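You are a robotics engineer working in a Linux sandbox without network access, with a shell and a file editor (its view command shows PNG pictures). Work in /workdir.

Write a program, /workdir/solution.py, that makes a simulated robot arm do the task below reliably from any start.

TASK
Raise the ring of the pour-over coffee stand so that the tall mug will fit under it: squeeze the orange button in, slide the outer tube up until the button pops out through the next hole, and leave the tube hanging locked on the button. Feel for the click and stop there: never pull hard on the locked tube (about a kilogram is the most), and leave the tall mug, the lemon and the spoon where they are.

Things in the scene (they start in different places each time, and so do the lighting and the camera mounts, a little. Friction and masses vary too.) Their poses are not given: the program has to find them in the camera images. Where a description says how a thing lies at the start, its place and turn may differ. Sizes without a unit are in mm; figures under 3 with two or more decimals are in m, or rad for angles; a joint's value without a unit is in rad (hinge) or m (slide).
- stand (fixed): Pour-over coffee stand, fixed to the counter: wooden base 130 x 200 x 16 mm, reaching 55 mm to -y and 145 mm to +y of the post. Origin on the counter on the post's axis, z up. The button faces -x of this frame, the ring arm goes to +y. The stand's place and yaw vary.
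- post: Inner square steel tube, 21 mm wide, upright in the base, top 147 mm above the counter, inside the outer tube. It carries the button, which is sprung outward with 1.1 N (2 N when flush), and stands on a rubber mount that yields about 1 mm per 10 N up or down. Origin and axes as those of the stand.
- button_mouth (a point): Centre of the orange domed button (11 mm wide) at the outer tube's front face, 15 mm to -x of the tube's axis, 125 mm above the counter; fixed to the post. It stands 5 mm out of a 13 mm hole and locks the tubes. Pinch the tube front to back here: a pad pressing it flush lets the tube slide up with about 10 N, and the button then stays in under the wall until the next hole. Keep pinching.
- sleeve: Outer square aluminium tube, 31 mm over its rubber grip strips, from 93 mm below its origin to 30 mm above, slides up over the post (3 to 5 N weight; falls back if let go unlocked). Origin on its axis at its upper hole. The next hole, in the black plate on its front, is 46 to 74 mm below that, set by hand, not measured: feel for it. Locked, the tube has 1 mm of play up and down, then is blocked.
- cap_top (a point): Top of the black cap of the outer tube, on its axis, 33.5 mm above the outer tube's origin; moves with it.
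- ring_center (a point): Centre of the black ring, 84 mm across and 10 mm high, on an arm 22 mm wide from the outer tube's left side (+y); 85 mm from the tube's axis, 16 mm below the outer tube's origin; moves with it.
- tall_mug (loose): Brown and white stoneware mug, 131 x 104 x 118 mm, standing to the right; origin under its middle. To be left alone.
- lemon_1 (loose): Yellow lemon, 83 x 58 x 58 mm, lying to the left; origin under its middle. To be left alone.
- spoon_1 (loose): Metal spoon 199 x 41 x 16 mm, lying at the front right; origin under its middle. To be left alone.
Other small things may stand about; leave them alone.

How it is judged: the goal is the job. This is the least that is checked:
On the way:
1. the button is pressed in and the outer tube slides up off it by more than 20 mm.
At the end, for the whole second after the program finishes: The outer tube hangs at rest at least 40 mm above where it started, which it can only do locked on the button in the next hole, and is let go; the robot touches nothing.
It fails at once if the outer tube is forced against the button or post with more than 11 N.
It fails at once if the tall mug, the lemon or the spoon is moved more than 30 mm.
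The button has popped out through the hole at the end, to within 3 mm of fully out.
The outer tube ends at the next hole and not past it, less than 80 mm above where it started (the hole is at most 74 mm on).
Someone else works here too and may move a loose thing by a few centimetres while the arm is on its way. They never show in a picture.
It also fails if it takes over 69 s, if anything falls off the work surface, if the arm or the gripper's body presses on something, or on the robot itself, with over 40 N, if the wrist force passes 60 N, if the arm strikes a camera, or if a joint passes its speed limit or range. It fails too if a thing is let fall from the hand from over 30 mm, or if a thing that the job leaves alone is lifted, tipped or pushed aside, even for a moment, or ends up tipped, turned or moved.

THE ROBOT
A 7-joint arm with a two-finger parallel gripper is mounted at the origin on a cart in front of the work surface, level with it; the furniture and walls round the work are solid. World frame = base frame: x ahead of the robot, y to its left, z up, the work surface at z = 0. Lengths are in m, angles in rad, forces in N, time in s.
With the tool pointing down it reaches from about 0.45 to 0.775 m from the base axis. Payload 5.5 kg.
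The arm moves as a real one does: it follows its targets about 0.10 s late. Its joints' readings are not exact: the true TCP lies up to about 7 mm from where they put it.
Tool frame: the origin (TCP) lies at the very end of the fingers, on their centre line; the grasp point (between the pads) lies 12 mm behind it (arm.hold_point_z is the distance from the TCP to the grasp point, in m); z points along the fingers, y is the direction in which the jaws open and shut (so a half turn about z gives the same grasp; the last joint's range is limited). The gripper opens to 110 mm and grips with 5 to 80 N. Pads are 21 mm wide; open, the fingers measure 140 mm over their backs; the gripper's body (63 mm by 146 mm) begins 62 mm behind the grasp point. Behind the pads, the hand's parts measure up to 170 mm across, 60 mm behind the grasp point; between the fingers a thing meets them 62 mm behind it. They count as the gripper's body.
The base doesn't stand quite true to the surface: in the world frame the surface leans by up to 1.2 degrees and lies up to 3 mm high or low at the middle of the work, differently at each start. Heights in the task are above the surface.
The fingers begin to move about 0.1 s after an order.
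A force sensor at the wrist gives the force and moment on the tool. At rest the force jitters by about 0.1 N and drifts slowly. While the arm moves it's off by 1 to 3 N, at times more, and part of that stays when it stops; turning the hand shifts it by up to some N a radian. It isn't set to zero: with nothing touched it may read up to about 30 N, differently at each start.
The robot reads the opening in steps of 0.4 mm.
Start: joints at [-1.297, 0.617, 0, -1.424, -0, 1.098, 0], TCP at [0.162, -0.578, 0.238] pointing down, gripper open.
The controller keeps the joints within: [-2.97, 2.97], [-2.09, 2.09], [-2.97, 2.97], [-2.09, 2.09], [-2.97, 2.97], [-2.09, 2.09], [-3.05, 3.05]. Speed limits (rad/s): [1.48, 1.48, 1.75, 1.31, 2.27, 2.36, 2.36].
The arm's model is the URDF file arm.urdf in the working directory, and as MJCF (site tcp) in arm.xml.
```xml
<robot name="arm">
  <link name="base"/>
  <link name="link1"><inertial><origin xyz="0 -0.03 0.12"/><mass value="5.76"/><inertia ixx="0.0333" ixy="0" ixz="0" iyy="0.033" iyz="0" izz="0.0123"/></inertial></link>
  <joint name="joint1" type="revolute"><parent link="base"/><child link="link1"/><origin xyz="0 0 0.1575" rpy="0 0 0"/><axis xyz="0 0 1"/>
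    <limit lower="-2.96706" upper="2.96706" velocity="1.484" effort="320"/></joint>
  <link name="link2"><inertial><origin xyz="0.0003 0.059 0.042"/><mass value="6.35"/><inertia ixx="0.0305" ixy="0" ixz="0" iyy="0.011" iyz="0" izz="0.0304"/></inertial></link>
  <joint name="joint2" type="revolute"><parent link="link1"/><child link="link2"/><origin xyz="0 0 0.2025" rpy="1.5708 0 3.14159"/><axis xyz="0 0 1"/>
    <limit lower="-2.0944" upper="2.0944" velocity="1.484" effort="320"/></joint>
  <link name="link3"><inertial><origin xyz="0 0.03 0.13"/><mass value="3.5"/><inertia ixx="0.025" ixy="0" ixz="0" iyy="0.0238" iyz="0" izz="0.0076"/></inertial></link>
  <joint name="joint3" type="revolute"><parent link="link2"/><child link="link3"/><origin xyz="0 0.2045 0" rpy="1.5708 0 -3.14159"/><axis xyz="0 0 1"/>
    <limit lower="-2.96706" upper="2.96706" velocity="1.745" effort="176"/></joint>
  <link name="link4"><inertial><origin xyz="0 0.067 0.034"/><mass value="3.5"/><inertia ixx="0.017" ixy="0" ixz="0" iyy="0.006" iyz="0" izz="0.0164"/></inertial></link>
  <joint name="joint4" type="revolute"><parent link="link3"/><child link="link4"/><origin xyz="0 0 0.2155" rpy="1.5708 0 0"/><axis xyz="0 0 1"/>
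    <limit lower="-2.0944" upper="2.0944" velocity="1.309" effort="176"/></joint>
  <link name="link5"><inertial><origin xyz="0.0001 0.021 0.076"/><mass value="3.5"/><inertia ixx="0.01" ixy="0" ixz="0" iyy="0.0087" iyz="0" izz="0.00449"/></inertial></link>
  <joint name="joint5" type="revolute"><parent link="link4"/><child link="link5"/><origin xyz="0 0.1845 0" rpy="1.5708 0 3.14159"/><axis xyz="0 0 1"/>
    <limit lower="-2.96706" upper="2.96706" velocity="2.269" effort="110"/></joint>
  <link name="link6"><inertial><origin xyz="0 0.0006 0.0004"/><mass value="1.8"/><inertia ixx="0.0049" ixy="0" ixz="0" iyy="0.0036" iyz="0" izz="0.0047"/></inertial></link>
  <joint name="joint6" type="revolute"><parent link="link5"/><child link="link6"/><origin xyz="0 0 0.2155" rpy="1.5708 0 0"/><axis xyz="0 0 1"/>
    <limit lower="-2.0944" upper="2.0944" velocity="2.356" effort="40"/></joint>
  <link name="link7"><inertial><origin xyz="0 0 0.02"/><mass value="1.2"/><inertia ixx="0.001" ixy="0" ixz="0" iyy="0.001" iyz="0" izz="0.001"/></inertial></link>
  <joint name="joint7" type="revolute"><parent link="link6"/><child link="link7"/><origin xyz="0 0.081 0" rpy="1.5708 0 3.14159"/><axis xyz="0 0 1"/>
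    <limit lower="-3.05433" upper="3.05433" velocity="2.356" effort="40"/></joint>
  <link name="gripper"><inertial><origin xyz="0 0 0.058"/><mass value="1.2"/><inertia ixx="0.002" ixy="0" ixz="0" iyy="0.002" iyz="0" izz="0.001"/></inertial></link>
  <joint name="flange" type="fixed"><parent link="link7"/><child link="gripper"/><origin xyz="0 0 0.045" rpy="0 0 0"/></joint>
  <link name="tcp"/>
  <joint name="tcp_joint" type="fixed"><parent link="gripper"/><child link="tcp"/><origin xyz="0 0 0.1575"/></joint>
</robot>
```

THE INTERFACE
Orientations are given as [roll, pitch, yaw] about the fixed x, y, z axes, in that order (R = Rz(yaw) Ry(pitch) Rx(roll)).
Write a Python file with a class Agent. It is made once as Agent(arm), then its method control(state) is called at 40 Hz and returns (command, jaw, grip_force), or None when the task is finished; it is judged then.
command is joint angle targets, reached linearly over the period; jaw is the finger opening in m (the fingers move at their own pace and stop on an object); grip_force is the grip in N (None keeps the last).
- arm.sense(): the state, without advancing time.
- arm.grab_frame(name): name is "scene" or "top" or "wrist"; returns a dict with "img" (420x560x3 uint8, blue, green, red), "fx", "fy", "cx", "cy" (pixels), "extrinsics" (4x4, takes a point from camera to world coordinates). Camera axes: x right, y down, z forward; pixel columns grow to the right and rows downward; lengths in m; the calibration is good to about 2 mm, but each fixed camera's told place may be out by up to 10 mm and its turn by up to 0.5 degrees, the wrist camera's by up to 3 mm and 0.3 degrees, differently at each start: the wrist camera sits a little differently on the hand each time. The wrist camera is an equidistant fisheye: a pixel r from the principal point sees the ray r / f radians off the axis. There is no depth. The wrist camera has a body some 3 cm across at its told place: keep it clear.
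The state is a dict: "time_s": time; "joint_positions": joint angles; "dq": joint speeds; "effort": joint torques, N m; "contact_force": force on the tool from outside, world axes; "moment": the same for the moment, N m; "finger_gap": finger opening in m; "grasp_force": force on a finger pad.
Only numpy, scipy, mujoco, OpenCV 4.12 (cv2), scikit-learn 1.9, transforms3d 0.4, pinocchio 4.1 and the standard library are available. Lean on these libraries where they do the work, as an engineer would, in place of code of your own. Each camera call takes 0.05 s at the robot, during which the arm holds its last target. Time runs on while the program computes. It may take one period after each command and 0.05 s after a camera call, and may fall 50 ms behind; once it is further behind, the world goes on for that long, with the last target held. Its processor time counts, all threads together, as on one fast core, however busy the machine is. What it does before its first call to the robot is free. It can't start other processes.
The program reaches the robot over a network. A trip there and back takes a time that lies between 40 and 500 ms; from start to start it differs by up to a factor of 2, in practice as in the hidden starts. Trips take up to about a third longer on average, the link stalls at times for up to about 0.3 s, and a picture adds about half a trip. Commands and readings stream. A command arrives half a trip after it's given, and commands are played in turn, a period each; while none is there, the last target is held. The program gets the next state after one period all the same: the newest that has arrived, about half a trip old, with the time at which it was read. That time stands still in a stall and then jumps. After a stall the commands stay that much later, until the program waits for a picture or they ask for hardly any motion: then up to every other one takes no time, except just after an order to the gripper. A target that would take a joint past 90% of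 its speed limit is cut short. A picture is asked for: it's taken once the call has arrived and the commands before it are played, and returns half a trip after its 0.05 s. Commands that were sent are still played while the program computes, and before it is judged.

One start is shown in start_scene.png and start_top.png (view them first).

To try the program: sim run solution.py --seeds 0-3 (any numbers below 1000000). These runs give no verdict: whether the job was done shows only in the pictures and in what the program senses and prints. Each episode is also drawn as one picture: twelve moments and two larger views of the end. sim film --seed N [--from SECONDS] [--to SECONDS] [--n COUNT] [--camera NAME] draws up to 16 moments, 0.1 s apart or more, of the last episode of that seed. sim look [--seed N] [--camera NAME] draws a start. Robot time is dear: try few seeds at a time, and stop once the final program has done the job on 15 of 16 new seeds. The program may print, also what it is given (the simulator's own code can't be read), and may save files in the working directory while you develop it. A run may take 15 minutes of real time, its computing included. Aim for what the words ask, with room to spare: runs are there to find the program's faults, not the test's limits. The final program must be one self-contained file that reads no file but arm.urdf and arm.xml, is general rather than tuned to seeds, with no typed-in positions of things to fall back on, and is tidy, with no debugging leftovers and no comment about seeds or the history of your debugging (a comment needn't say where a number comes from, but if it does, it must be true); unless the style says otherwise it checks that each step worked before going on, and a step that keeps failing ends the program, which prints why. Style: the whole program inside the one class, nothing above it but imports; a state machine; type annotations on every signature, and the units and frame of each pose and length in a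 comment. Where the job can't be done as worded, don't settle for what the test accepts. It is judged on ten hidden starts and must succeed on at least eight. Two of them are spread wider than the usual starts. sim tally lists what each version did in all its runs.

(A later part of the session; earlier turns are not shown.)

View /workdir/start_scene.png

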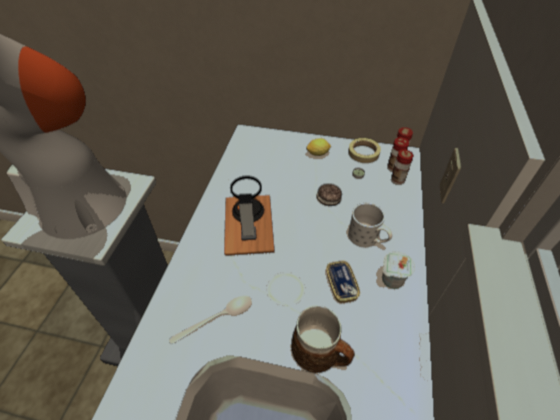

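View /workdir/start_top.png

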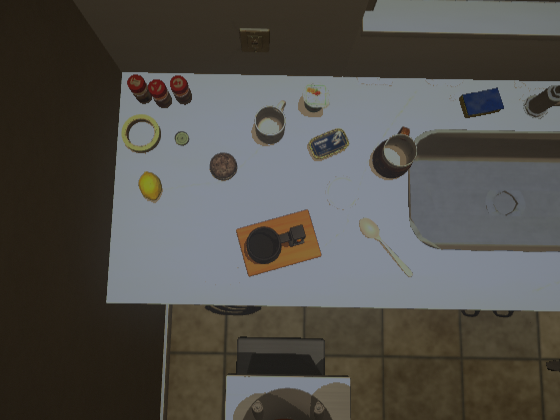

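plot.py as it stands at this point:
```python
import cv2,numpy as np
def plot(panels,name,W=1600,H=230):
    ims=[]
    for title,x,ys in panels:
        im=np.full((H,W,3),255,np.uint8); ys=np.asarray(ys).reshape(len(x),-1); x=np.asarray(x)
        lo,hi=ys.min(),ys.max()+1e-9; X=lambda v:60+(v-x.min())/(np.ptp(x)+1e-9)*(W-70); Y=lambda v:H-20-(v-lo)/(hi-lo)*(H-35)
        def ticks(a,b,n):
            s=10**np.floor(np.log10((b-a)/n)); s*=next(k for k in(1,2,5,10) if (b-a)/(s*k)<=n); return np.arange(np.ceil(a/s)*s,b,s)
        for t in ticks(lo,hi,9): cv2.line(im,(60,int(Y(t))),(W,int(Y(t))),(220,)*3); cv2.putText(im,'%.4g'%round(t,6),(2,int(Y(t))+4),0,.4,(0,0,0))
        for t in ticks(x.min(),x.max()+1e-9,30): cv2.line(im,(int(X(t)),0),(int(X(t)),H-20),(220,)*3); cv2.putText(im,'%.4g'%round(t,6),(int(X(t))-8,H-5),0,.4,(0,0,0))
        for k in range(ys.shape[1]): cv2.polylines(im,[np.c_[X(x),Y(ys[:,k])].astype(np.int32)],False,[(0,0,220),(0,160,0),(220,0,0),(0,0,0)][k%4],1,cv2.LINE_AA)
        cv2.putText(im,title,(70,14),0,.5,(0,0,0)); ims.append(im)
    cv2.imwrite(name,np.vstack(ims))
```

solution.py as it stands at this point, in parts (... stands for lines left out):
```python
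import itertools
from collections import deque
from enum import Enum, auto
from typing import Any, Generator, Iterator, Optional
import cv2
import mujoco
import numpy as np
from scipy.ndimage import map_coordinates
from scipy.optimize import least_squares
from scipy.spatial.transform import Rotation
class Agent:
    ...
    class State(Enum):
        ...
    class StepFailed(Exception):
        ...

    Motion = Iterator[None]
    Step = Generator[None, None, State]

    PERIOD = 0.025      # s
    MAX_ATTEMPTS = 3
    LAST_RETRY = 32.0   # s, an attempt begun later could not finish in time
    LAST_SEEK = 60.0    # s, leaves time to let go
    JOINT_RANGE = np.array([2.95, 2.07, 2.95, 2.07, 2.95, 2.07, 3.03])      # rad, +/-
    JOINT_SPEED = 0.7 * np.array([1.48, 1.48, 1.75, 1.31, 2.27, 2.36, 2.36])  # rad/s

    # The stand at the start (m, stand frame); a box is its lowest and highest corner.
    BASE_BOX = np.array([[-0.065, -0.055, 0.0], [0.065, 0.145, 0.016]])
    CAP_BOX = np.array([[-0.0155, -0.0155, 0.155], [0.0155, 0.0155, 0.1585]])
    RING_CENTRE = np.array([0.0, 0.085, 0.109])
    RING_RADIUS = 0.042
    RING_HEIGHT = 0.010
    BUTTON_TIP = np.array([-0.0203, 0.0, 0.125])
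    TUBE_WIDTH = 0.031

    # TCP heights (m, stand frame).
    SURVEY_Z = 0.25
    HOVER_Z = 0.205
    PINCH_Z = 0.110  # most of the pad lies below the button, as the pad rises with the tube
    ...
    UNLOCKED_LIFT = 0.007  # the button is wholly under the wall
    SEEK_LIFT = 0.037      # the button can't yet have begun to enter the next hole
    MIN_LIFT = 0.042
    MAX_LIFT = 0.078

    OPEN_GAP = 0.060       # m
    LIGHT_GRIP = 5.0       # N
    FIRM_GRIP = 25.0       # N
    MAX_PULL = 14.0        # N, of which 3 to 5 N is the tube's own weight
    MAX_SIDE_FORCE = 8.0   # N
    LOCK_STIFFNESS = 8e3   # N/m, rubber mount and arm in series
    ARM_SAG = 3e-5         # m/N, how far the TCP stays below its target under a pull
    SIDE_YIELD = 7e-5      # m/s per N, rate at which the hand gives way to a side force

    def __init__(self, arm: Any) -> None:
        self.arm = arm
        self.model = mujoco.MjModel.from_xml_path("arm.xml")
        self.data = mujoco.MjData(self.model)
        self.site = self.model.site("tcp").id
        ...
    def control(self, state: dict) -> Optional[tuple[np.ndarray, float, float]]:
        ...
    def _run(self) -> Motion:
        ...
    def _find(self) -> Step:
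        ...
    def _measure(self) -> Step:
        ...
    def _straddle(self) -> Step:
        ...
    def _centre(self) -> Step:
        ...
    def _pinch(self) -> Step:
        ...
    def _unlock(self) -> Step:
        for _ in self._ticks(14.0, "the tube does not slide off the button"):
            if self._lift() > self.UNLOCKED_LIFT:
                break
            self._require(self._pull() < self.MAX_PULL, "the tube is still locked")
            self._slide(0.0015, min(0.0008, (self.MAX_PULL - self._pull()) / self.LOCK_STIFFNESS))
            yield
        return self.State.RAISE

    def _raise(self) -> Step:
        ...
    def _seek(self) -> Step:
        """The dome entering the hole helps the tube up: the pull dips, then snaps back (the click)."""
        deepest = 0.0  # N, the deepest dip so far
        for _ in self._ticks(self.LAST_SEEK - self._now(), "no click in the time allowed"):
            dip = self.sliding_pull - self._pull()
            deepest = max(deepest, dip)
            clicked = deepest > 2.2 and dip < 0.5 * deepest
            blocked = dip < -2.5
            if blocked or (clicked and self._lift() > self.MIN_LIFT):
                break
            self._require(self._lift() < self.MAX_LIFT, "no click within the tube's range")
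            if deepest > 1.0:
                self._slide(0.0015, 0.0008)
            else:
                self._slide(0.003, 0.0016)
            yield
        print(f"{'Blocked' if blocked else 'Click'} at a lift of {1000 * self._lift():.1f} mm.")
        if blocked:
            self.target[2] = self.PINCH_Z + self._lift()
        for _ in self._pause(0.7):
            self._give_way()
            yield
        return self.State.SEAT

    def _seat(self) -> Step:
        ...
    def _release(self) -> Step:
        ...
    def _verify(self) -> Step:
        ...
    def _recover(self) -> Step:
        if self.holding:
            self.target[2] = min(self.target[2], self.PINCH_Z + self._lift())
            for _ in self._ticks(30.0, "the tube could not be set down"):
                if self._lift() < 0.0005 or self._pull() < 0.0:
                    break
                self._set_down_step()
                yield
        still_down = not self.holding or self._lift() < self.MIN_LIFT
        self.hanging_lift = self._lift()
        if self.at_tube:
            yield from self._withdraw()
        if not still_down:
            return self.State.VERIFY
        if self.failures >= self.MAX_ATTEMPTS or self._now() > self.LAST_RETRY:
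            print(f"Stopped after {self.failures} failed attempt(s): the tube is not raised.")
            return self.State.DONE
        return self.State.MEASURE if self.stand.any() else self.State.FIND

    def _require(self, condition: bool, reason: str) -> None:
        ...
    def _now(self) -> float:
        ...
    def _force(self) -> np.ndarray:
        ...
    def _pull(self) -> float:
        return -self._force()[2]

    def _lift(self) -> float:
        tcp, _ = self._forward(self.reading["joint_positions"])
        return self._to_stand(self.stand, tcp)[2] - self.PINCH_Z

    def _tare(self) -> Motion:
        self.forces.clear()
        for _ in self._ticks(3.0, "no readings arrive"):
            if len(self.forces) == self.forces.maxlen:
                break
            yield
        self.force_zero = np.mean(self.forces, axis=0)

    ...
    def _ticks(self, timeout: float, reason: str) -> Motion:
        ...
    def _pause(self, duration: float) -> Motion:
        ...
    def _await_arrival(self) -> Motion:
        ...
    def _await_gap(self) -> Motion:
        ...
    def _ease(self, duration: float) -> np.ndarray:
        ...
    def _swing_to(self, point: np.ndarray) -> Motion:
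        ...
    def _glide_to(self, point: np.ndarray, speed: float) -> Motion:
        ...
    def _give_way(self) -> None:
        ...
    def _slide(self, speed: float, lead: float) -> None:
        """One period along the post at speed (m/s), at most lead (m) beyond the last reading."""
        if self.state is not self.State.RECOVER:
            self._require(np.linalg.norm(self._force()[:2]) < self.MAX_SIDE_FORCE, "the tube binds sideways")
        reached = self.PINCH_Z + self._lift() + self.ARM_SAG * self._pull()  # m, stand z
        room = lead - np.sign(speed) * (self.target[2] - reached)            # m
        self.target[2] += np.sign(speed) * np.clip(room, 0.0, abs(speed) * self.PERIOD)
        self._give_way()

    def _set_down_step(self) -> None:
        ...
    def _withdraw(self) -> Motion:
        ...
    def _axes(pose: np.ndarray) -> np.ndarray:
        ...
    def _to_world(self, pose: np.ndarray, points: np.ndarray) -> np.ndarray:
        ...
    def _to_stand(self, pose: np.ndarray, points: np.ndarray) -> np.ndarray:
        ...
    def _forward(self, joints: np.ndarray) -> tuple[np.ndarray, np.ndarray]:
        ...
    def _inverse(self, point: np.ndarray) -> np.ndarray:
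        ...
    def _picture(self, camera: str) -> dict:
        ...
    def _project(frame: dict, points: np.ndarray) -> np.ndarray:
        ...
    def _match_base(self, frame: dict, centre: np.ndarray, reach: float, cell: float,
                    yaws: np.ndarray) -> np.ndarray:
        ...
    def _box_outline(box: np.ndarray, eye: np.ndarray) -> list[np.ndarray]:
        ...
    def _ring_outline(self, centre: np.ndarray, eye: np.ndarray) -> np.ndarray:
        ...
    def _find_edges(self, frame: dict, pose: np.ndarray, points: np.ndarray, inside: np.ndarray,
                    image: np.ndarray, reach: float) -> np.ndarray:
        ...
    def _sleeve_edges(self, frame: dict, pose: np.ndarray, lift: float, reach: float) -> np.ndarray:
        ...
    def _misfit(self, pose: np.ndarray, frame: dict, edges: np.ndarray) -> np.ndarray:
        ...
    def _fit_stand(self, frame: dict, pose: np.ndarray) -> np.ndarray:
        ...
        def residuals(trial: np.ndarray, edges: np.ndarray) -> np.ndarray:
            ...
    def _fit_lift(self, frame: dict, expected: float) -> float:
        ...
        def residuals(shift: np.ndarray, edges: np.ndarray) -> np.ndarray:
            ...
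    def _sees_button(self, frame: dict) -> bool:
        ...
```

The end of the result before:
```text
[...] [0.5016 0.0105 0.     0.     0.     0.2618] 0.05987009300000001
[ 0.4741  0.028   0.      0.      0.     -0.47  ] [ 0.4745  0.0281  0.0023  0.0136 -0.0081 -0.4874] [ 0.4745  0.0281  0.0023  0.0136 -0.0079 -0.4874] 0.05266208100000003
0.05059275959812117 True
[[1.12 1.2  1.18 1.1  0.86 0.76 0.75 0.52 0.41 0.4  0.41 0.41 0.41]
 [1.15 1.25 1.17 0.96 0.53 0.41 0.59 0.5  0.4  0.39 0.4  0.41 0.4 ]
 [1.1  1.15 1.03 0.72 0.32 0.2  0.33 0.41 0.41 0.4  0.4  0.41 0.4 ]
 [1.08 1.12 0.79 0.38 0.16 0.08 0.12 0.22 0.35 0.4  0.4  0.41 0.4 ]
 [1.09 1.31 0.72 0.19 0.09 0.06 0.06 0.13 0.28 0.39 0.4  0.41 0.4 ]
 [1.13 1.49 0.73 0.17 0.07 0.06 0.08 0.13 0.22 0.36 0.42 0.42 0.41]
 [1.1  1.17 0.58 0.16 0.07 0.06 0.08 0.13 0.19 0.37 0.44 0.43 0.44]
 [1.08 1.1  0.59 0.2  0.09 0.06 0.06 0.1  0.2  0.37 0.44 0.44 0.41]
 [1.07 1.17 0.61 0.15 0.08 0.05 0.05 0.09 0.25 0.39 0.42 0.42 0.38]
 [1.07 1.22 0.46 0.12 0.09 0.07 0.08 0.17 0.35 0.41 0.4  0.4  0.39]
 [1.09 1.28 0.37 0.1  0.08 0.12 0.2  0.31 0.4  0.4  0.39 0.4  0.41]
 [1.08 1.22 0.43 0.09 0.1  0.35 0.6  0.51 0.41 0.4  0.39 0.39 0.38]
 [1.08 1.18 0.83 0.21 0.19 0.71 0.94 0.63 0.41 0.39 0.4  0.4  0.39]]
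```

```bash
cd /workdir; sim run dev.py --seeds 1-3
cat > an2.py <<'E'
import pickle,glob,sys,numpy as np
from plot import plot
P=[]
for n in sorted(glob.glob('d/r_*.pkl'))[-int(sys.argv[1]):]:
    L,F,x=pickle.load(open(n,'rb')); L=[l for l in L if l[1] in('CENTRE','PINCH','UNLOCK','RAISE','SEEK','SEAT','RECOVER')]
    if L: P.append((n+' F xyz, lift/10mm',[l[0] for l in L],[np.r_[l[2],l[3]*100] for l in L]))
plot(P,'m1.png',H=min(330,1300//len(P)))
E
python an2.py 3
```

View /workdir/m1.png

```text
seed 1: ran (40.3 s)
  peaks (forces smoothed over 0.04 s; joint_speed as a share of its limit): {'wrist_N': 9.94, 'joint_speed': 0.69}
  printed:
    Click at a lift of 64.7 mm.
    Done: the tube hangs 65.7 mm higher and the button is out.
    FIND 0.0, MEASURE 0.0, STRADDLE 4.7, CENTRE 8.0, PINCH 10.3, UNLOCK 14.8, RAISE 19.9, SEEK 23.6, SEAT 35.1, RELEASE 35.7, VERIFY 37.6, DONE 38.6
    d/r_1799222754010768470.pkl stand [0.496 0.149 0.   ] [ 0.2  0.  25.4] slide 4.9
    STRADDLE pull -0.5..0.4 side 0.6; CENTRE pull -0.2..0.3 side 1.2; PINCH pull -0.1..4.3 side 3.8; UNLOCK pull 2.1..10.2 side 1.7; RAISE pull 4.4..6.0 side 1.3; SEEK pull -1.5..5.7 side 1.2; SEAT pull 0.9..3.9 side 0.8; 
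    xy [[-2.78, 0.0], [-2.47, 0.03], [-1.77, 0.05]]
seed 2: ran (37.32 s, 0.05 s of it while the program computed)
  peaks (forces smoothed over 0.04 s; joint_speed as a share of its limit): {'wrist_N': 10.39, 'joint_speed': 0.69}
  printed:
    Click at a lift of 56.7 mm.
    Done: the tube hangs 57.1 mm higher and the button is out.
    FIND 0.0, MEASURE 0.0, STRADDLE 4.2, CENTRE 7.7, PINCH 10.7, UNLOCK 14.3, RAISE 19.4, SEEK 23.1, SEAT 31.9, RELEASE 32.6, VERIFY 34.6, DONE 35.6
    d/r_1799222754131174606.pkl stand [ 0.482 -0.002 -0.004] [  1.1  -0.3 -23.9] slide 5.1
    STRADDLE pull -0.4..0.5 side 0.7; CENTRE pull -0.3..0.3 side 1.3; PINCH pull -0.5..2.9 side 2.1; UNLOCK pull 1.6..10.3 side 1.8; RAISE pull 4.7..6.2 side 0.8; SEEK pull -0.7..6.0 side 1.1; SEAT pull 0.7..4.7 side 0.9; 
    xy [[0.26, 0.0], [0.43, -0.05], [0.64, 0.25]]
seed 3: ran (41.62 s)
  peaks (forces smoothed over 0.04 s; joint_speed as a share of its limit): {'wrist_N': 10.46, 'joint_speed': 0.69}
  printed:
    Click at a lift of 70.7 mm.
    Done: the tube hangs 70.8 mm higher and the button is out.
    FIND 0.0, MEASURE 0.0, STRADDLE 4.1, CENTRE 7.6, PINCH 10.3, UNLOCK 13.5, RAISE 18.6, SEEK 22.4, SEAT 36.0, RELEASE 36.8, VERIFY 38.9, DONE 39.9
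    d/r_1799222754029159623.pkl stand [ 0.611 -0.072 -0.002] [ 0.1 -2.   4.5] slide 5.2
    STRADDLE pull -0.7..0.8 side 0.6; CENTRE pull -0.3..0.4 side 1.4; PINCH pull -0.3..3.3 side 2.7; UNLOCK pull 1.9..10.3 side 1.8; RAISE pull 4.6..6.1 side 1.3; SEEK pull -1.1..5.8 side 1.2; SEAT pull 0.8..4.4 side 1.1; 
    xy [[-0.73, 0.0], [-0.61, -0.01], [0.17, 0.07]]
seed 1 drawn, picture: /workdir/pics/film_6_1.png
seed 2 drawn, picture: /workdir/pics/film_6_2.png
seed 3 drawn, picture: /workdir/pics/film_6_3.png
3 run
```

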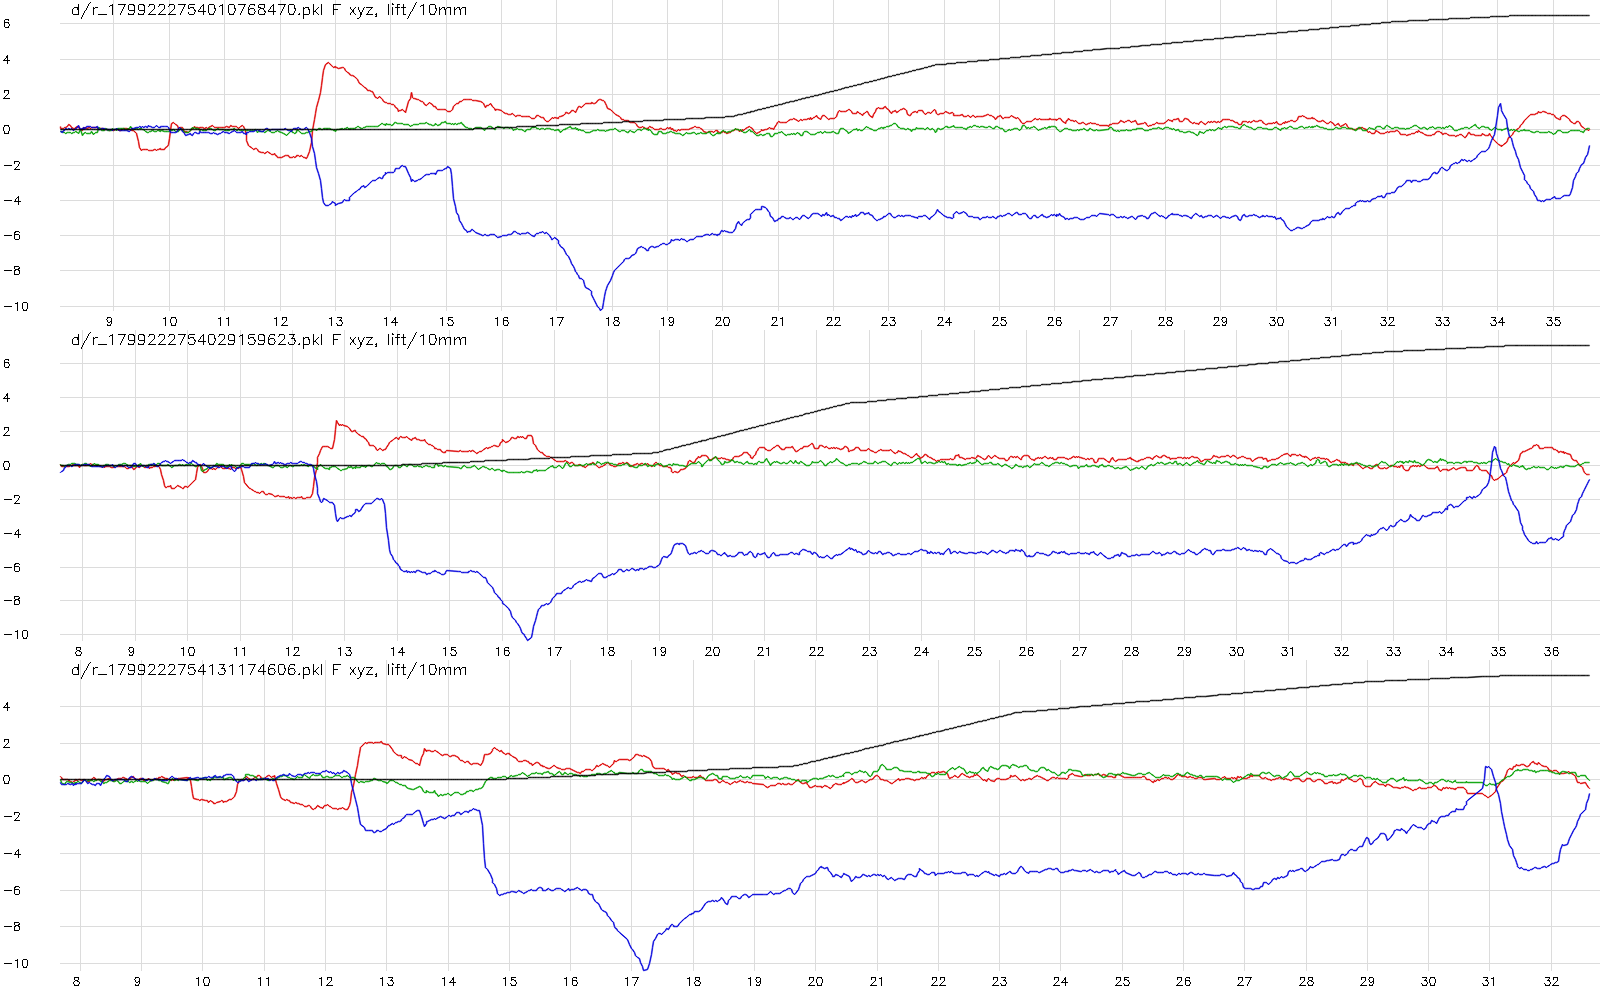

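View /workdir/pics/film_6_3.png

```bash
cd /workdir; cat > an3.py <<'E'
import pickle,glob,sys,numpy as np,cv2
ims=[]
for n in sorted(glob.glob('d/r_*.pkl'))[-int(sys.argv[1]):]:
    L,F,x=pickle.load(open(n,'rb'))
    S=[l for l in L if l[1]=='SEEK'][-3:]; R=[l for l in L if l[1]=='SEEK'][60:100]
    print(round(np.hypot(*x[:2]),3),'sag mm/N',np.mean([(l[4][2]-.11-l[3])/-l[2][2] for l in S])*1e3,'lead mm',np.mean([(l[4][2]-.11-l[3]) for l in R])*1e3)
    ims.append(cv2.resize(F[-1][0]['img'][110:350,110:350],None,fx=1.7,fy=1.7))
while len(ims)%4: ims.append(ims[0]*0)
cv2.imwrite('m2.png',np.vstack([np.hstack(ims[i:i+4]) for i in range(0,len(ims),4)]))
E
python an3.py 3
```

View /workdir/m2.png

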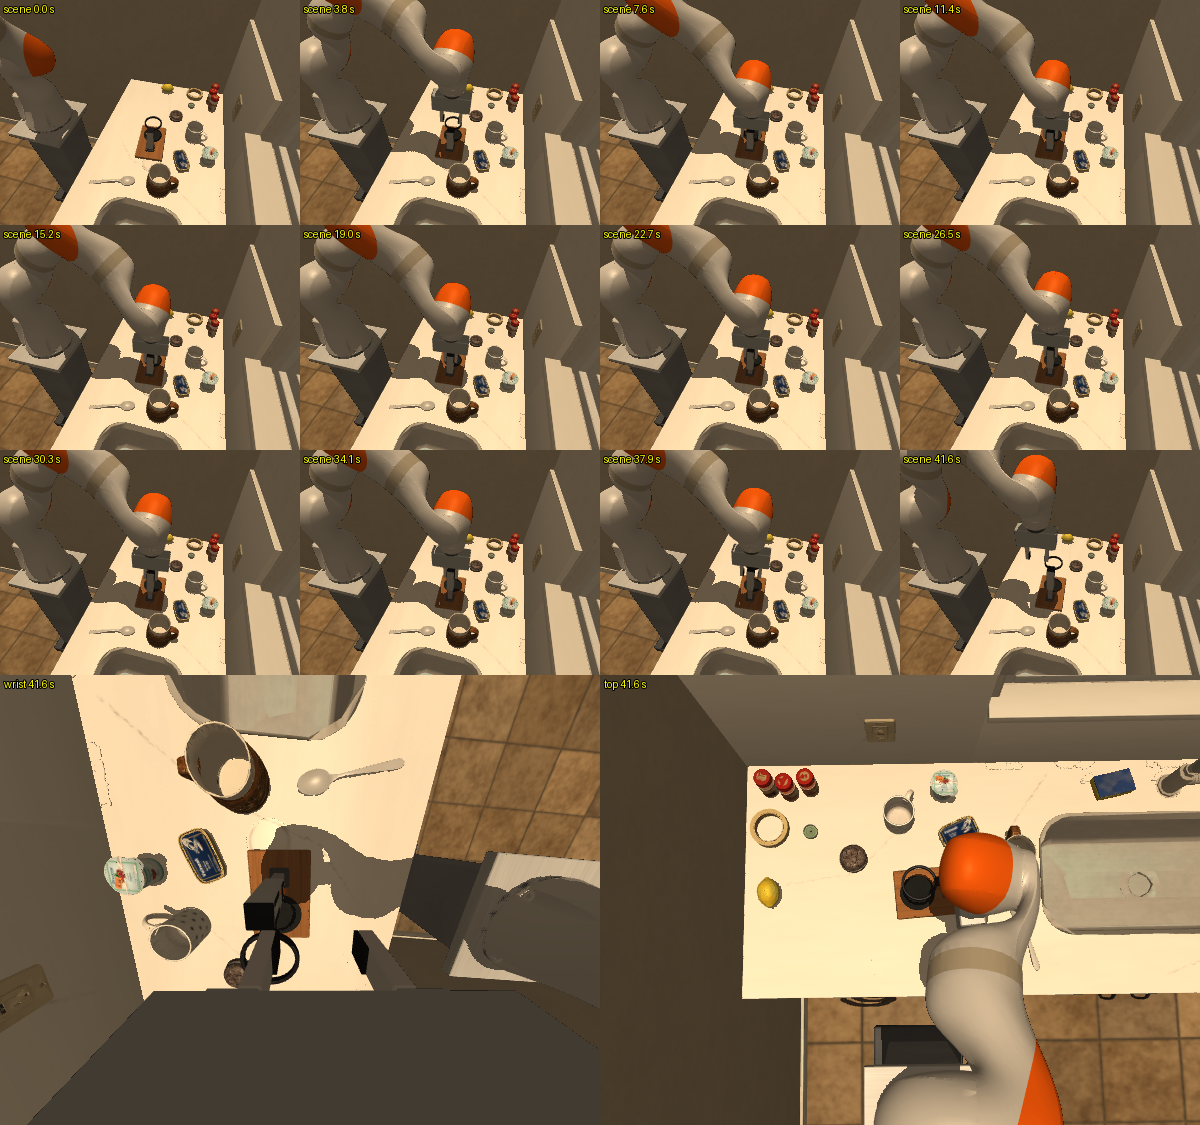

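```text
0.518 sag mm/N 0.024263602667824426 lead mm 1.0153019632163092
0.615 sag mm/N 0.03403441091477226 lead mm 1.156076704615213
0.482 sag mm/N 0.02060708921872441 lead mm 1.1350625878919856
```

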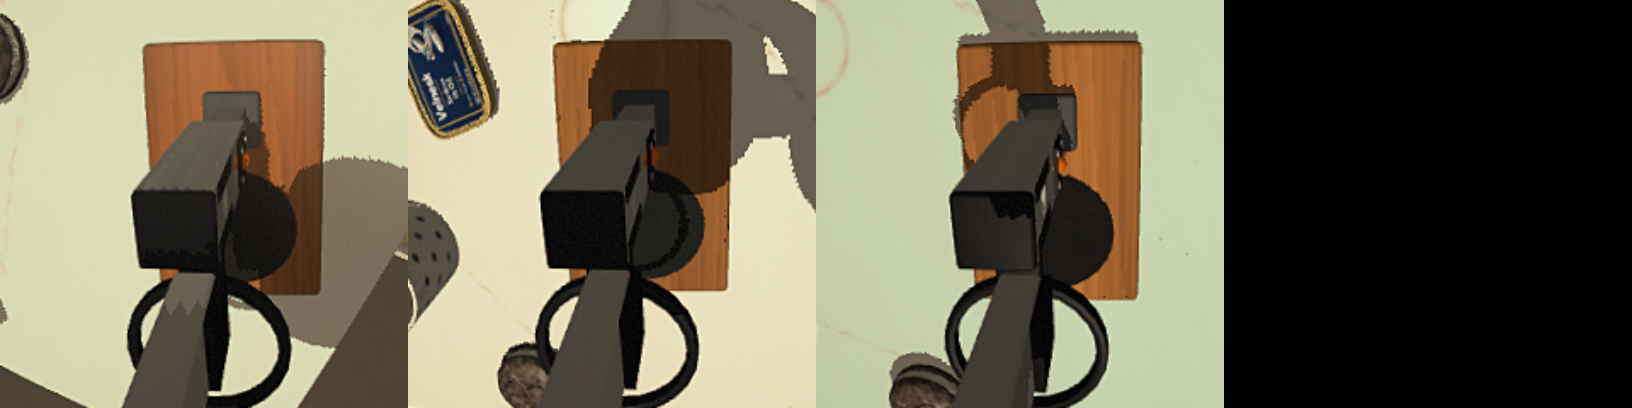

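```bash
cd /workdir; python - <<'E'
s=open('solution.py').read()
def rep(a,b):
    global s
    assert s.count(a)==1,a; s=s.replace(a,b)
rep("[-0.0203, 0.0, 0.125]","[-0.0205, 0.0, 0.125]")
rep("MAX_PULL = 14.0 ","MAX_PULL = 13.0 ")
rep("LAST_SEEK = 60.0","LAST_SEEK = 61.0")
rep("    ARM_SAG = 3e-5         # m/N, how far the TCP stays below its target under a pull\n",
    "    ARM_SAG = 9e-5         # m/N per m^2 of reach, how far a pull keeps the TCP below its target\n")
rep("""        reached = self.PINCH_Z + self._lift() + self.ARM_SAG * self._pull()  # m, stand z
        room = lead - np.sign(speed) * (self.target[2] - reached)            # m
""","""        room = lead - np.sign(speed) * (self.target[2] - self._target_reached())  # m
""")
rep("""    def _tare(self)""","""    def _target_reached(self) -> float:
        \"\"\"The target height (m, stand frame) that the last reading corresponds to.\"\"\"
        sag = self.ARM_SAG * np.sum(self.stand[:2] ** 2) * self._pull()  # m
        return self.PINCH_Z + self._lift() + sag

    def _tare(self)""")
rep("""            self._slide(0.0015, min(0.0008, (self.MAX_PULL - self._pull()) / self.LOCK_STIFFNESS))
""","""            lead = (self.MAX_PULL + 0.5 - self._pull()) / self.LOCK_STIFFNESS  # m
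            self._slide(0.0015, min(lead, 0.0008))
""")
rep("deepest > 2.2 and","deepest > 2.5 and")
rep("""        if blocked:
            self.target[2] = self.PINCH_Z + self._lift()
""","""        # Rest within the play, where nothing loads the button and it can come right out.
        self.target[2] = self._target_reached() + (-0.001 if blocked else 0.001)
""")
rep("""            self.target[2] = min(self.target[2], self.PINCH_Z + self._lift())
""","""            self.target[2] = min(self.target[2], self._target_reached())
""")
open('solution.py','w').write(s)
E
python mkdev.py; cp dev.py fault.py; cat >> fault.py <<'E'
    def _pinch(s):
        if not s.failures:
            yield from s._glide_to(s.target+[0,0,.022],.02); s.stand[:3]+=s._axes(s.stand)[:,2]*.022; s.target[2]-=.022
        return (yield from super()._pinch())
    def _measure(s):
        if s.failures: s.stand[:3]-=s._axes(s.stand)[:,2]*.022
        return (yield from super()._measure())
E
sim run fault.py --seeds 4; python an2.py 1
```

View /workdir/m1.png

```text
seed 4: ran (38.16 s)
  peaks (forces smoothed over 0.04 s; joint_speed as a share of its limit): {'wrist_N': 11.42, 'joint_speed': 0.69}
  printed:
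    Click at a lift of 56.4 mm.
    VERIFY failed at 36.6 s: the cap and ring are not seen raised
    Stopped: the job is not confirmed done.
    FIND 0.0, MEASURE 0.0, STRADDLE 4.2, CENTRE 7.3, PINCH 9.9, UNLOCK 15.0, RAISE 20.1, SEEK 23.8, SEAT 32.5, RELEASE 33.7, VERIFY 35.6
    d/r_1799222834743438054.pkl stand [0.601 0.043 0.02 ] [  0.2  -0.1 -24. ] slide 5.6
    STRADDLE pull -0.5..0.6 side 0.5; CENTRE pull -0.4..0.1 side 1.4; PINCH pull -0.3..2.4 side 2.1; UNLOCK pull 1.3..11.4 side 2.1; RAISE pull 5.1..6.6 side 1.6; SEEK pull -0.6..6.2 side 1.3; SEAT pull 0.7..5.4 side 0.9; 
    xy [[-0.35, 0.0], [-0.15, -0.02], [0.26, 0.58]]
seed 4 drawn, picture: /workdir/pics/film_7_4.png
1 run
```

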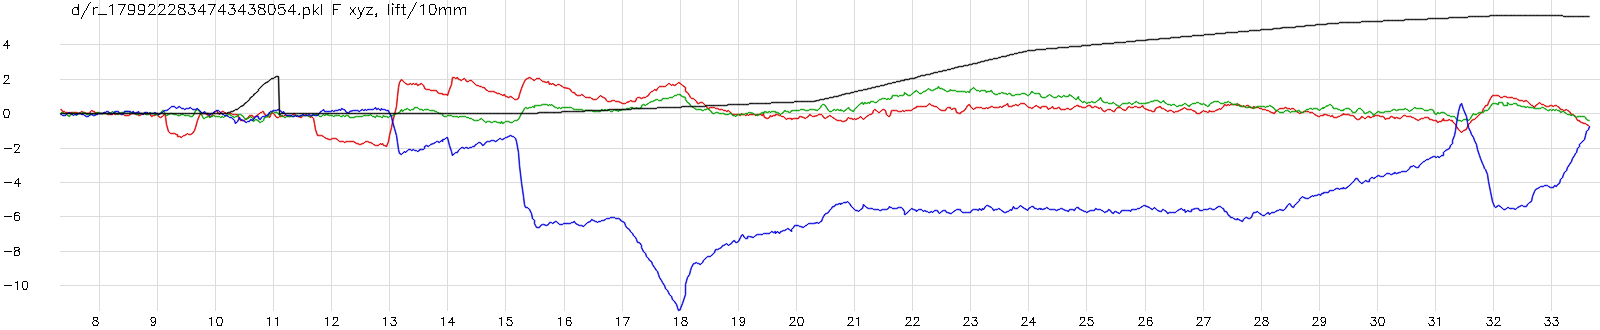

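```bash
cd /workdir; python - <<'E'
import pickle,glob,numpy as np
np.set_printoptions(precision=2,suppress=True)
L,F,x=pickle.load(open(sorted(glob.glob('d/r_*.pkl'))[-1],'rb'))
for l in [l for l in L if 8.9<l[0]<13.4][::5]: print(round(l[0],2),l[1],l[2],round(l[3]*1e3,1),l[4]*1e3,round(l[5]*1e3,1),round(l[6],2),l[7])
print([f[1] for f in F],x)
E
sim film --seed 4 --from 9.5 --to 14 --n 4 --camera wrist; sim film --seed 4 --from 9.5 --to 14 --n 4 --camera scene
```

```text
8.93 CENTRE [-0.12 -0.02 -0.  ] -0.0 [  2.   0. 110.] 47.1 0.0 [ 0.04  0.58 -0.23]
9.05 CENTRE [-0.2   0.    0.01] -0.0 [  2.   0. 110.] 46.4 0.0 [ 0.03  0.59 -0.21]
9.16 CENTRE [-0.62 -0.11  0.16] -0.0 [  2.   0. 110.] 45.3 0.56 [ 0.12  0.79 -0.22]
9.3 CENTRE [-1.14 -0.06  0.39] -0.0 [  2.   0. 110.] 44.3 0.6 [ 0.11  0.79 -0.22]
9.42 CENTRE [-1.37 -0.04  0.3 ] -0.0 [  1.76   0.   110.  ] 44.3 0.6 [ 0.13  0.81 -0.22]
9.54 CENTRE [-1.2  -0.13  0.3 ] -0.0 [  0.14   0.   110.  ] 44.6 0.59 [ 0.14  0.78 -0.22]
9.66 CENTRE [-0.8   0.17  0.24] -0.0 [ -0.35   0.   110.  ] 44.6 0.55 [ 0.17  0.75 -0.2 ]
9.79 CENTRE [-0.01 -0.26  0.07] -0.0 [ -0.35   0.   110.  ] 44.6 0.0 [ 0.03  0.62 -0.21]
9.93 PINCH [-0.15 -0.16  0.  ] 0.0 [ -0.35   0.   110.06] 44.6 0.0 [ 0.03  0.59 -0.22]
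10.05 PINCH [ 0.   -0.18  0.19] 0.0 [ -0.35   0.   110.93] 44.6 0.0 [ 0.05  0.59 -0.22]
10.16 PINCH [ 0.08 -0.14 -0.1 ] 0.1 [ -0.35   0.   113.27] 44.6 0.0 [ 0.05  0.6  -0.22]
10.3 PINCH [-0.05 -0.14 -0.29] 1.3 [ -0.35   0.   116.98] 44.6 0.0 [ 0.04  0.61 -0.23]
10.42 PINCH [-0.32 -0.03 -0.25] 3.5 [ -0.35   0.   121.46] 44.6 0.0 [ 0.05  0.6  -0.2 ]
10.55 PINCH [-0.28 -0.29 -0.45] 7.2 [ -0.35   0.   125.84] 44.6 0.0 [ 0.06  0.59 -0.23]
10.66 PINCH [-0.2  -0.43 -0.34] 11.0 [ -0.35   0.   129.32] 44.6 0.0 [ 0.07  0.59 -0.23]
10.8 PINCH [ 0.08 -0.46 -0.23] 15.9 [ -0.35   0.   131.35] 44.6 0.0 [ 0.05  0.6  -0.23]
10.93 PINCH [-0.2   0.04  0.04] 19.5 [ -0.35   0.   131.98] 44.6 0.0 [ 0.06  0.6  -0.23]
11.05 PINCH [-0.21  0.08  0.19] 21.3 [ -0.35   0.   132.  ] 44.6 0.0 [ 0.05  0.59 -0.22]
11.17 PINCH [-0.15 -0.18  0.1 ] -0.1 [ -0.35   0.   110.  ] 44.6 0.0 [ 0.06  0.61 -0.24]
11.31 PINCH [-0.1  -0.17 -0.14] 0.0 [ -0.35   0.   110.  ] 44.6 0.0 [ 0.05  0.6  -0.23]
11.41 PINCH [-0.19 -0.1  -0.14] 0.0 [ -0.35   0.   110.  ] 43.9 0.0 [ 0.03  0.6  -0.23]
11.55 PINCH [-0.04 -0.11 -0.1 ] -0.0 [ -0.35   0.   110.  ] 42.5 0.0 [ 0.04  0.59 -0.21]
11.68 PINCH [-0.27 -0.1  -0.06] 0.0 [ -0.35   0.   110.  ] 40.7 0.15 [ 0.08  0.64 -0.24]
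11.81 PINCH [-1.27 -0.15  0.11] -0.0 [ -0.35   0.   110.  ] 39.3 0.61 [ 0.16  0.84 -0.23]
11.91 PINCH [-1.43 -0.07  0.12] -0.0 [ -0.35   0.   110.  ] 38.2 0.65 [ 0.17  0.84 -0.23]
12.03 PINCH [-1.42 -0.17  0.15] -0.0 [ -0.35   0.   110.  ] 36.8 0.71 [ 0.16  0.86 -0.22]
12.18 PINCH [-1.62 -0.17  0.28] -0.0 [ -0.35   0.   110.  ] 35.0 0.78 [ 0.17  0.9  -0.23]
12.29 PINCH [-1.6  -0.1   0.02] -0.0 [ -0.35   0.   110.  ] 33.9 0.82 [ 0.16  0.91 -0.23]
12.43 PINCH [-1.71 -0.17  0.2 ] -0.0 [ -0.35   0.   110.  ] 33.6 0.83 [ 0.16  0.91 -0.22]
12.55 PINCH [-1.71 -0.14  0.2 ] -0.0 [ -0.35   0.   110.  ] 33.2 0.85 [ 0.16  0.92 -0.23]
12.68 PINCH [-1.7  -0.08  0.22] -0.0 [ -0.35   0.   110.  ] 32.8 0.86 [ 0.17  0.92 -0.22]
12.81 PINCH [-1.84 -0.18  0.27] -0.0 [ -0.35   0.   110.  ] 32.5 0.87 [ 0.17  0.94 -0.24]
12.92 PINCH [-1.87 -0.18  0.22] -0.0 [ -0.35   0.   110.  ] 32.1 0.89 [ 0.19  0.94 -0.24]
13.05 PINCH [-0.5  -0.13 -0.48] -0.0 [ -0.35   0.   110.  ] 31.8 1.84 [ 0.05  0.63 -0.24]
13.18 PINCH [ 1.83  0.09 -2.32] -0.0 [ -0.35   0.   110.  ] 31.4 3.08 [-0.05  0.28 -0.22]
13.3 PINCH [ 1.7   0.28 -2.15] -0.0 [ -0.33   0.   110.  ] 31.4 5.0 [-0.03  0.33 -0.24]
[array([0., 0., 0., 0., 0., 0.]), array([ 0.58,  0.05,  0.  ,  0.  ,  0.  , -0.44]), array([ 0.6 ,  0.04, -0.  ,  0.  , -0.  , -0.42]), array([ 0.6 ,  0.04,  0.02,  0.  , -0.  , -0.42])] [ 0.6   0.04  0.02  0.   -0.   -0.42]
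picture: /workdir/pics/part_0_4.png
picture: /workdir/pics/part_1_4.png
```

View /workdir/pics/part_0_4.png

View /workdir/pics/part_1_4.png

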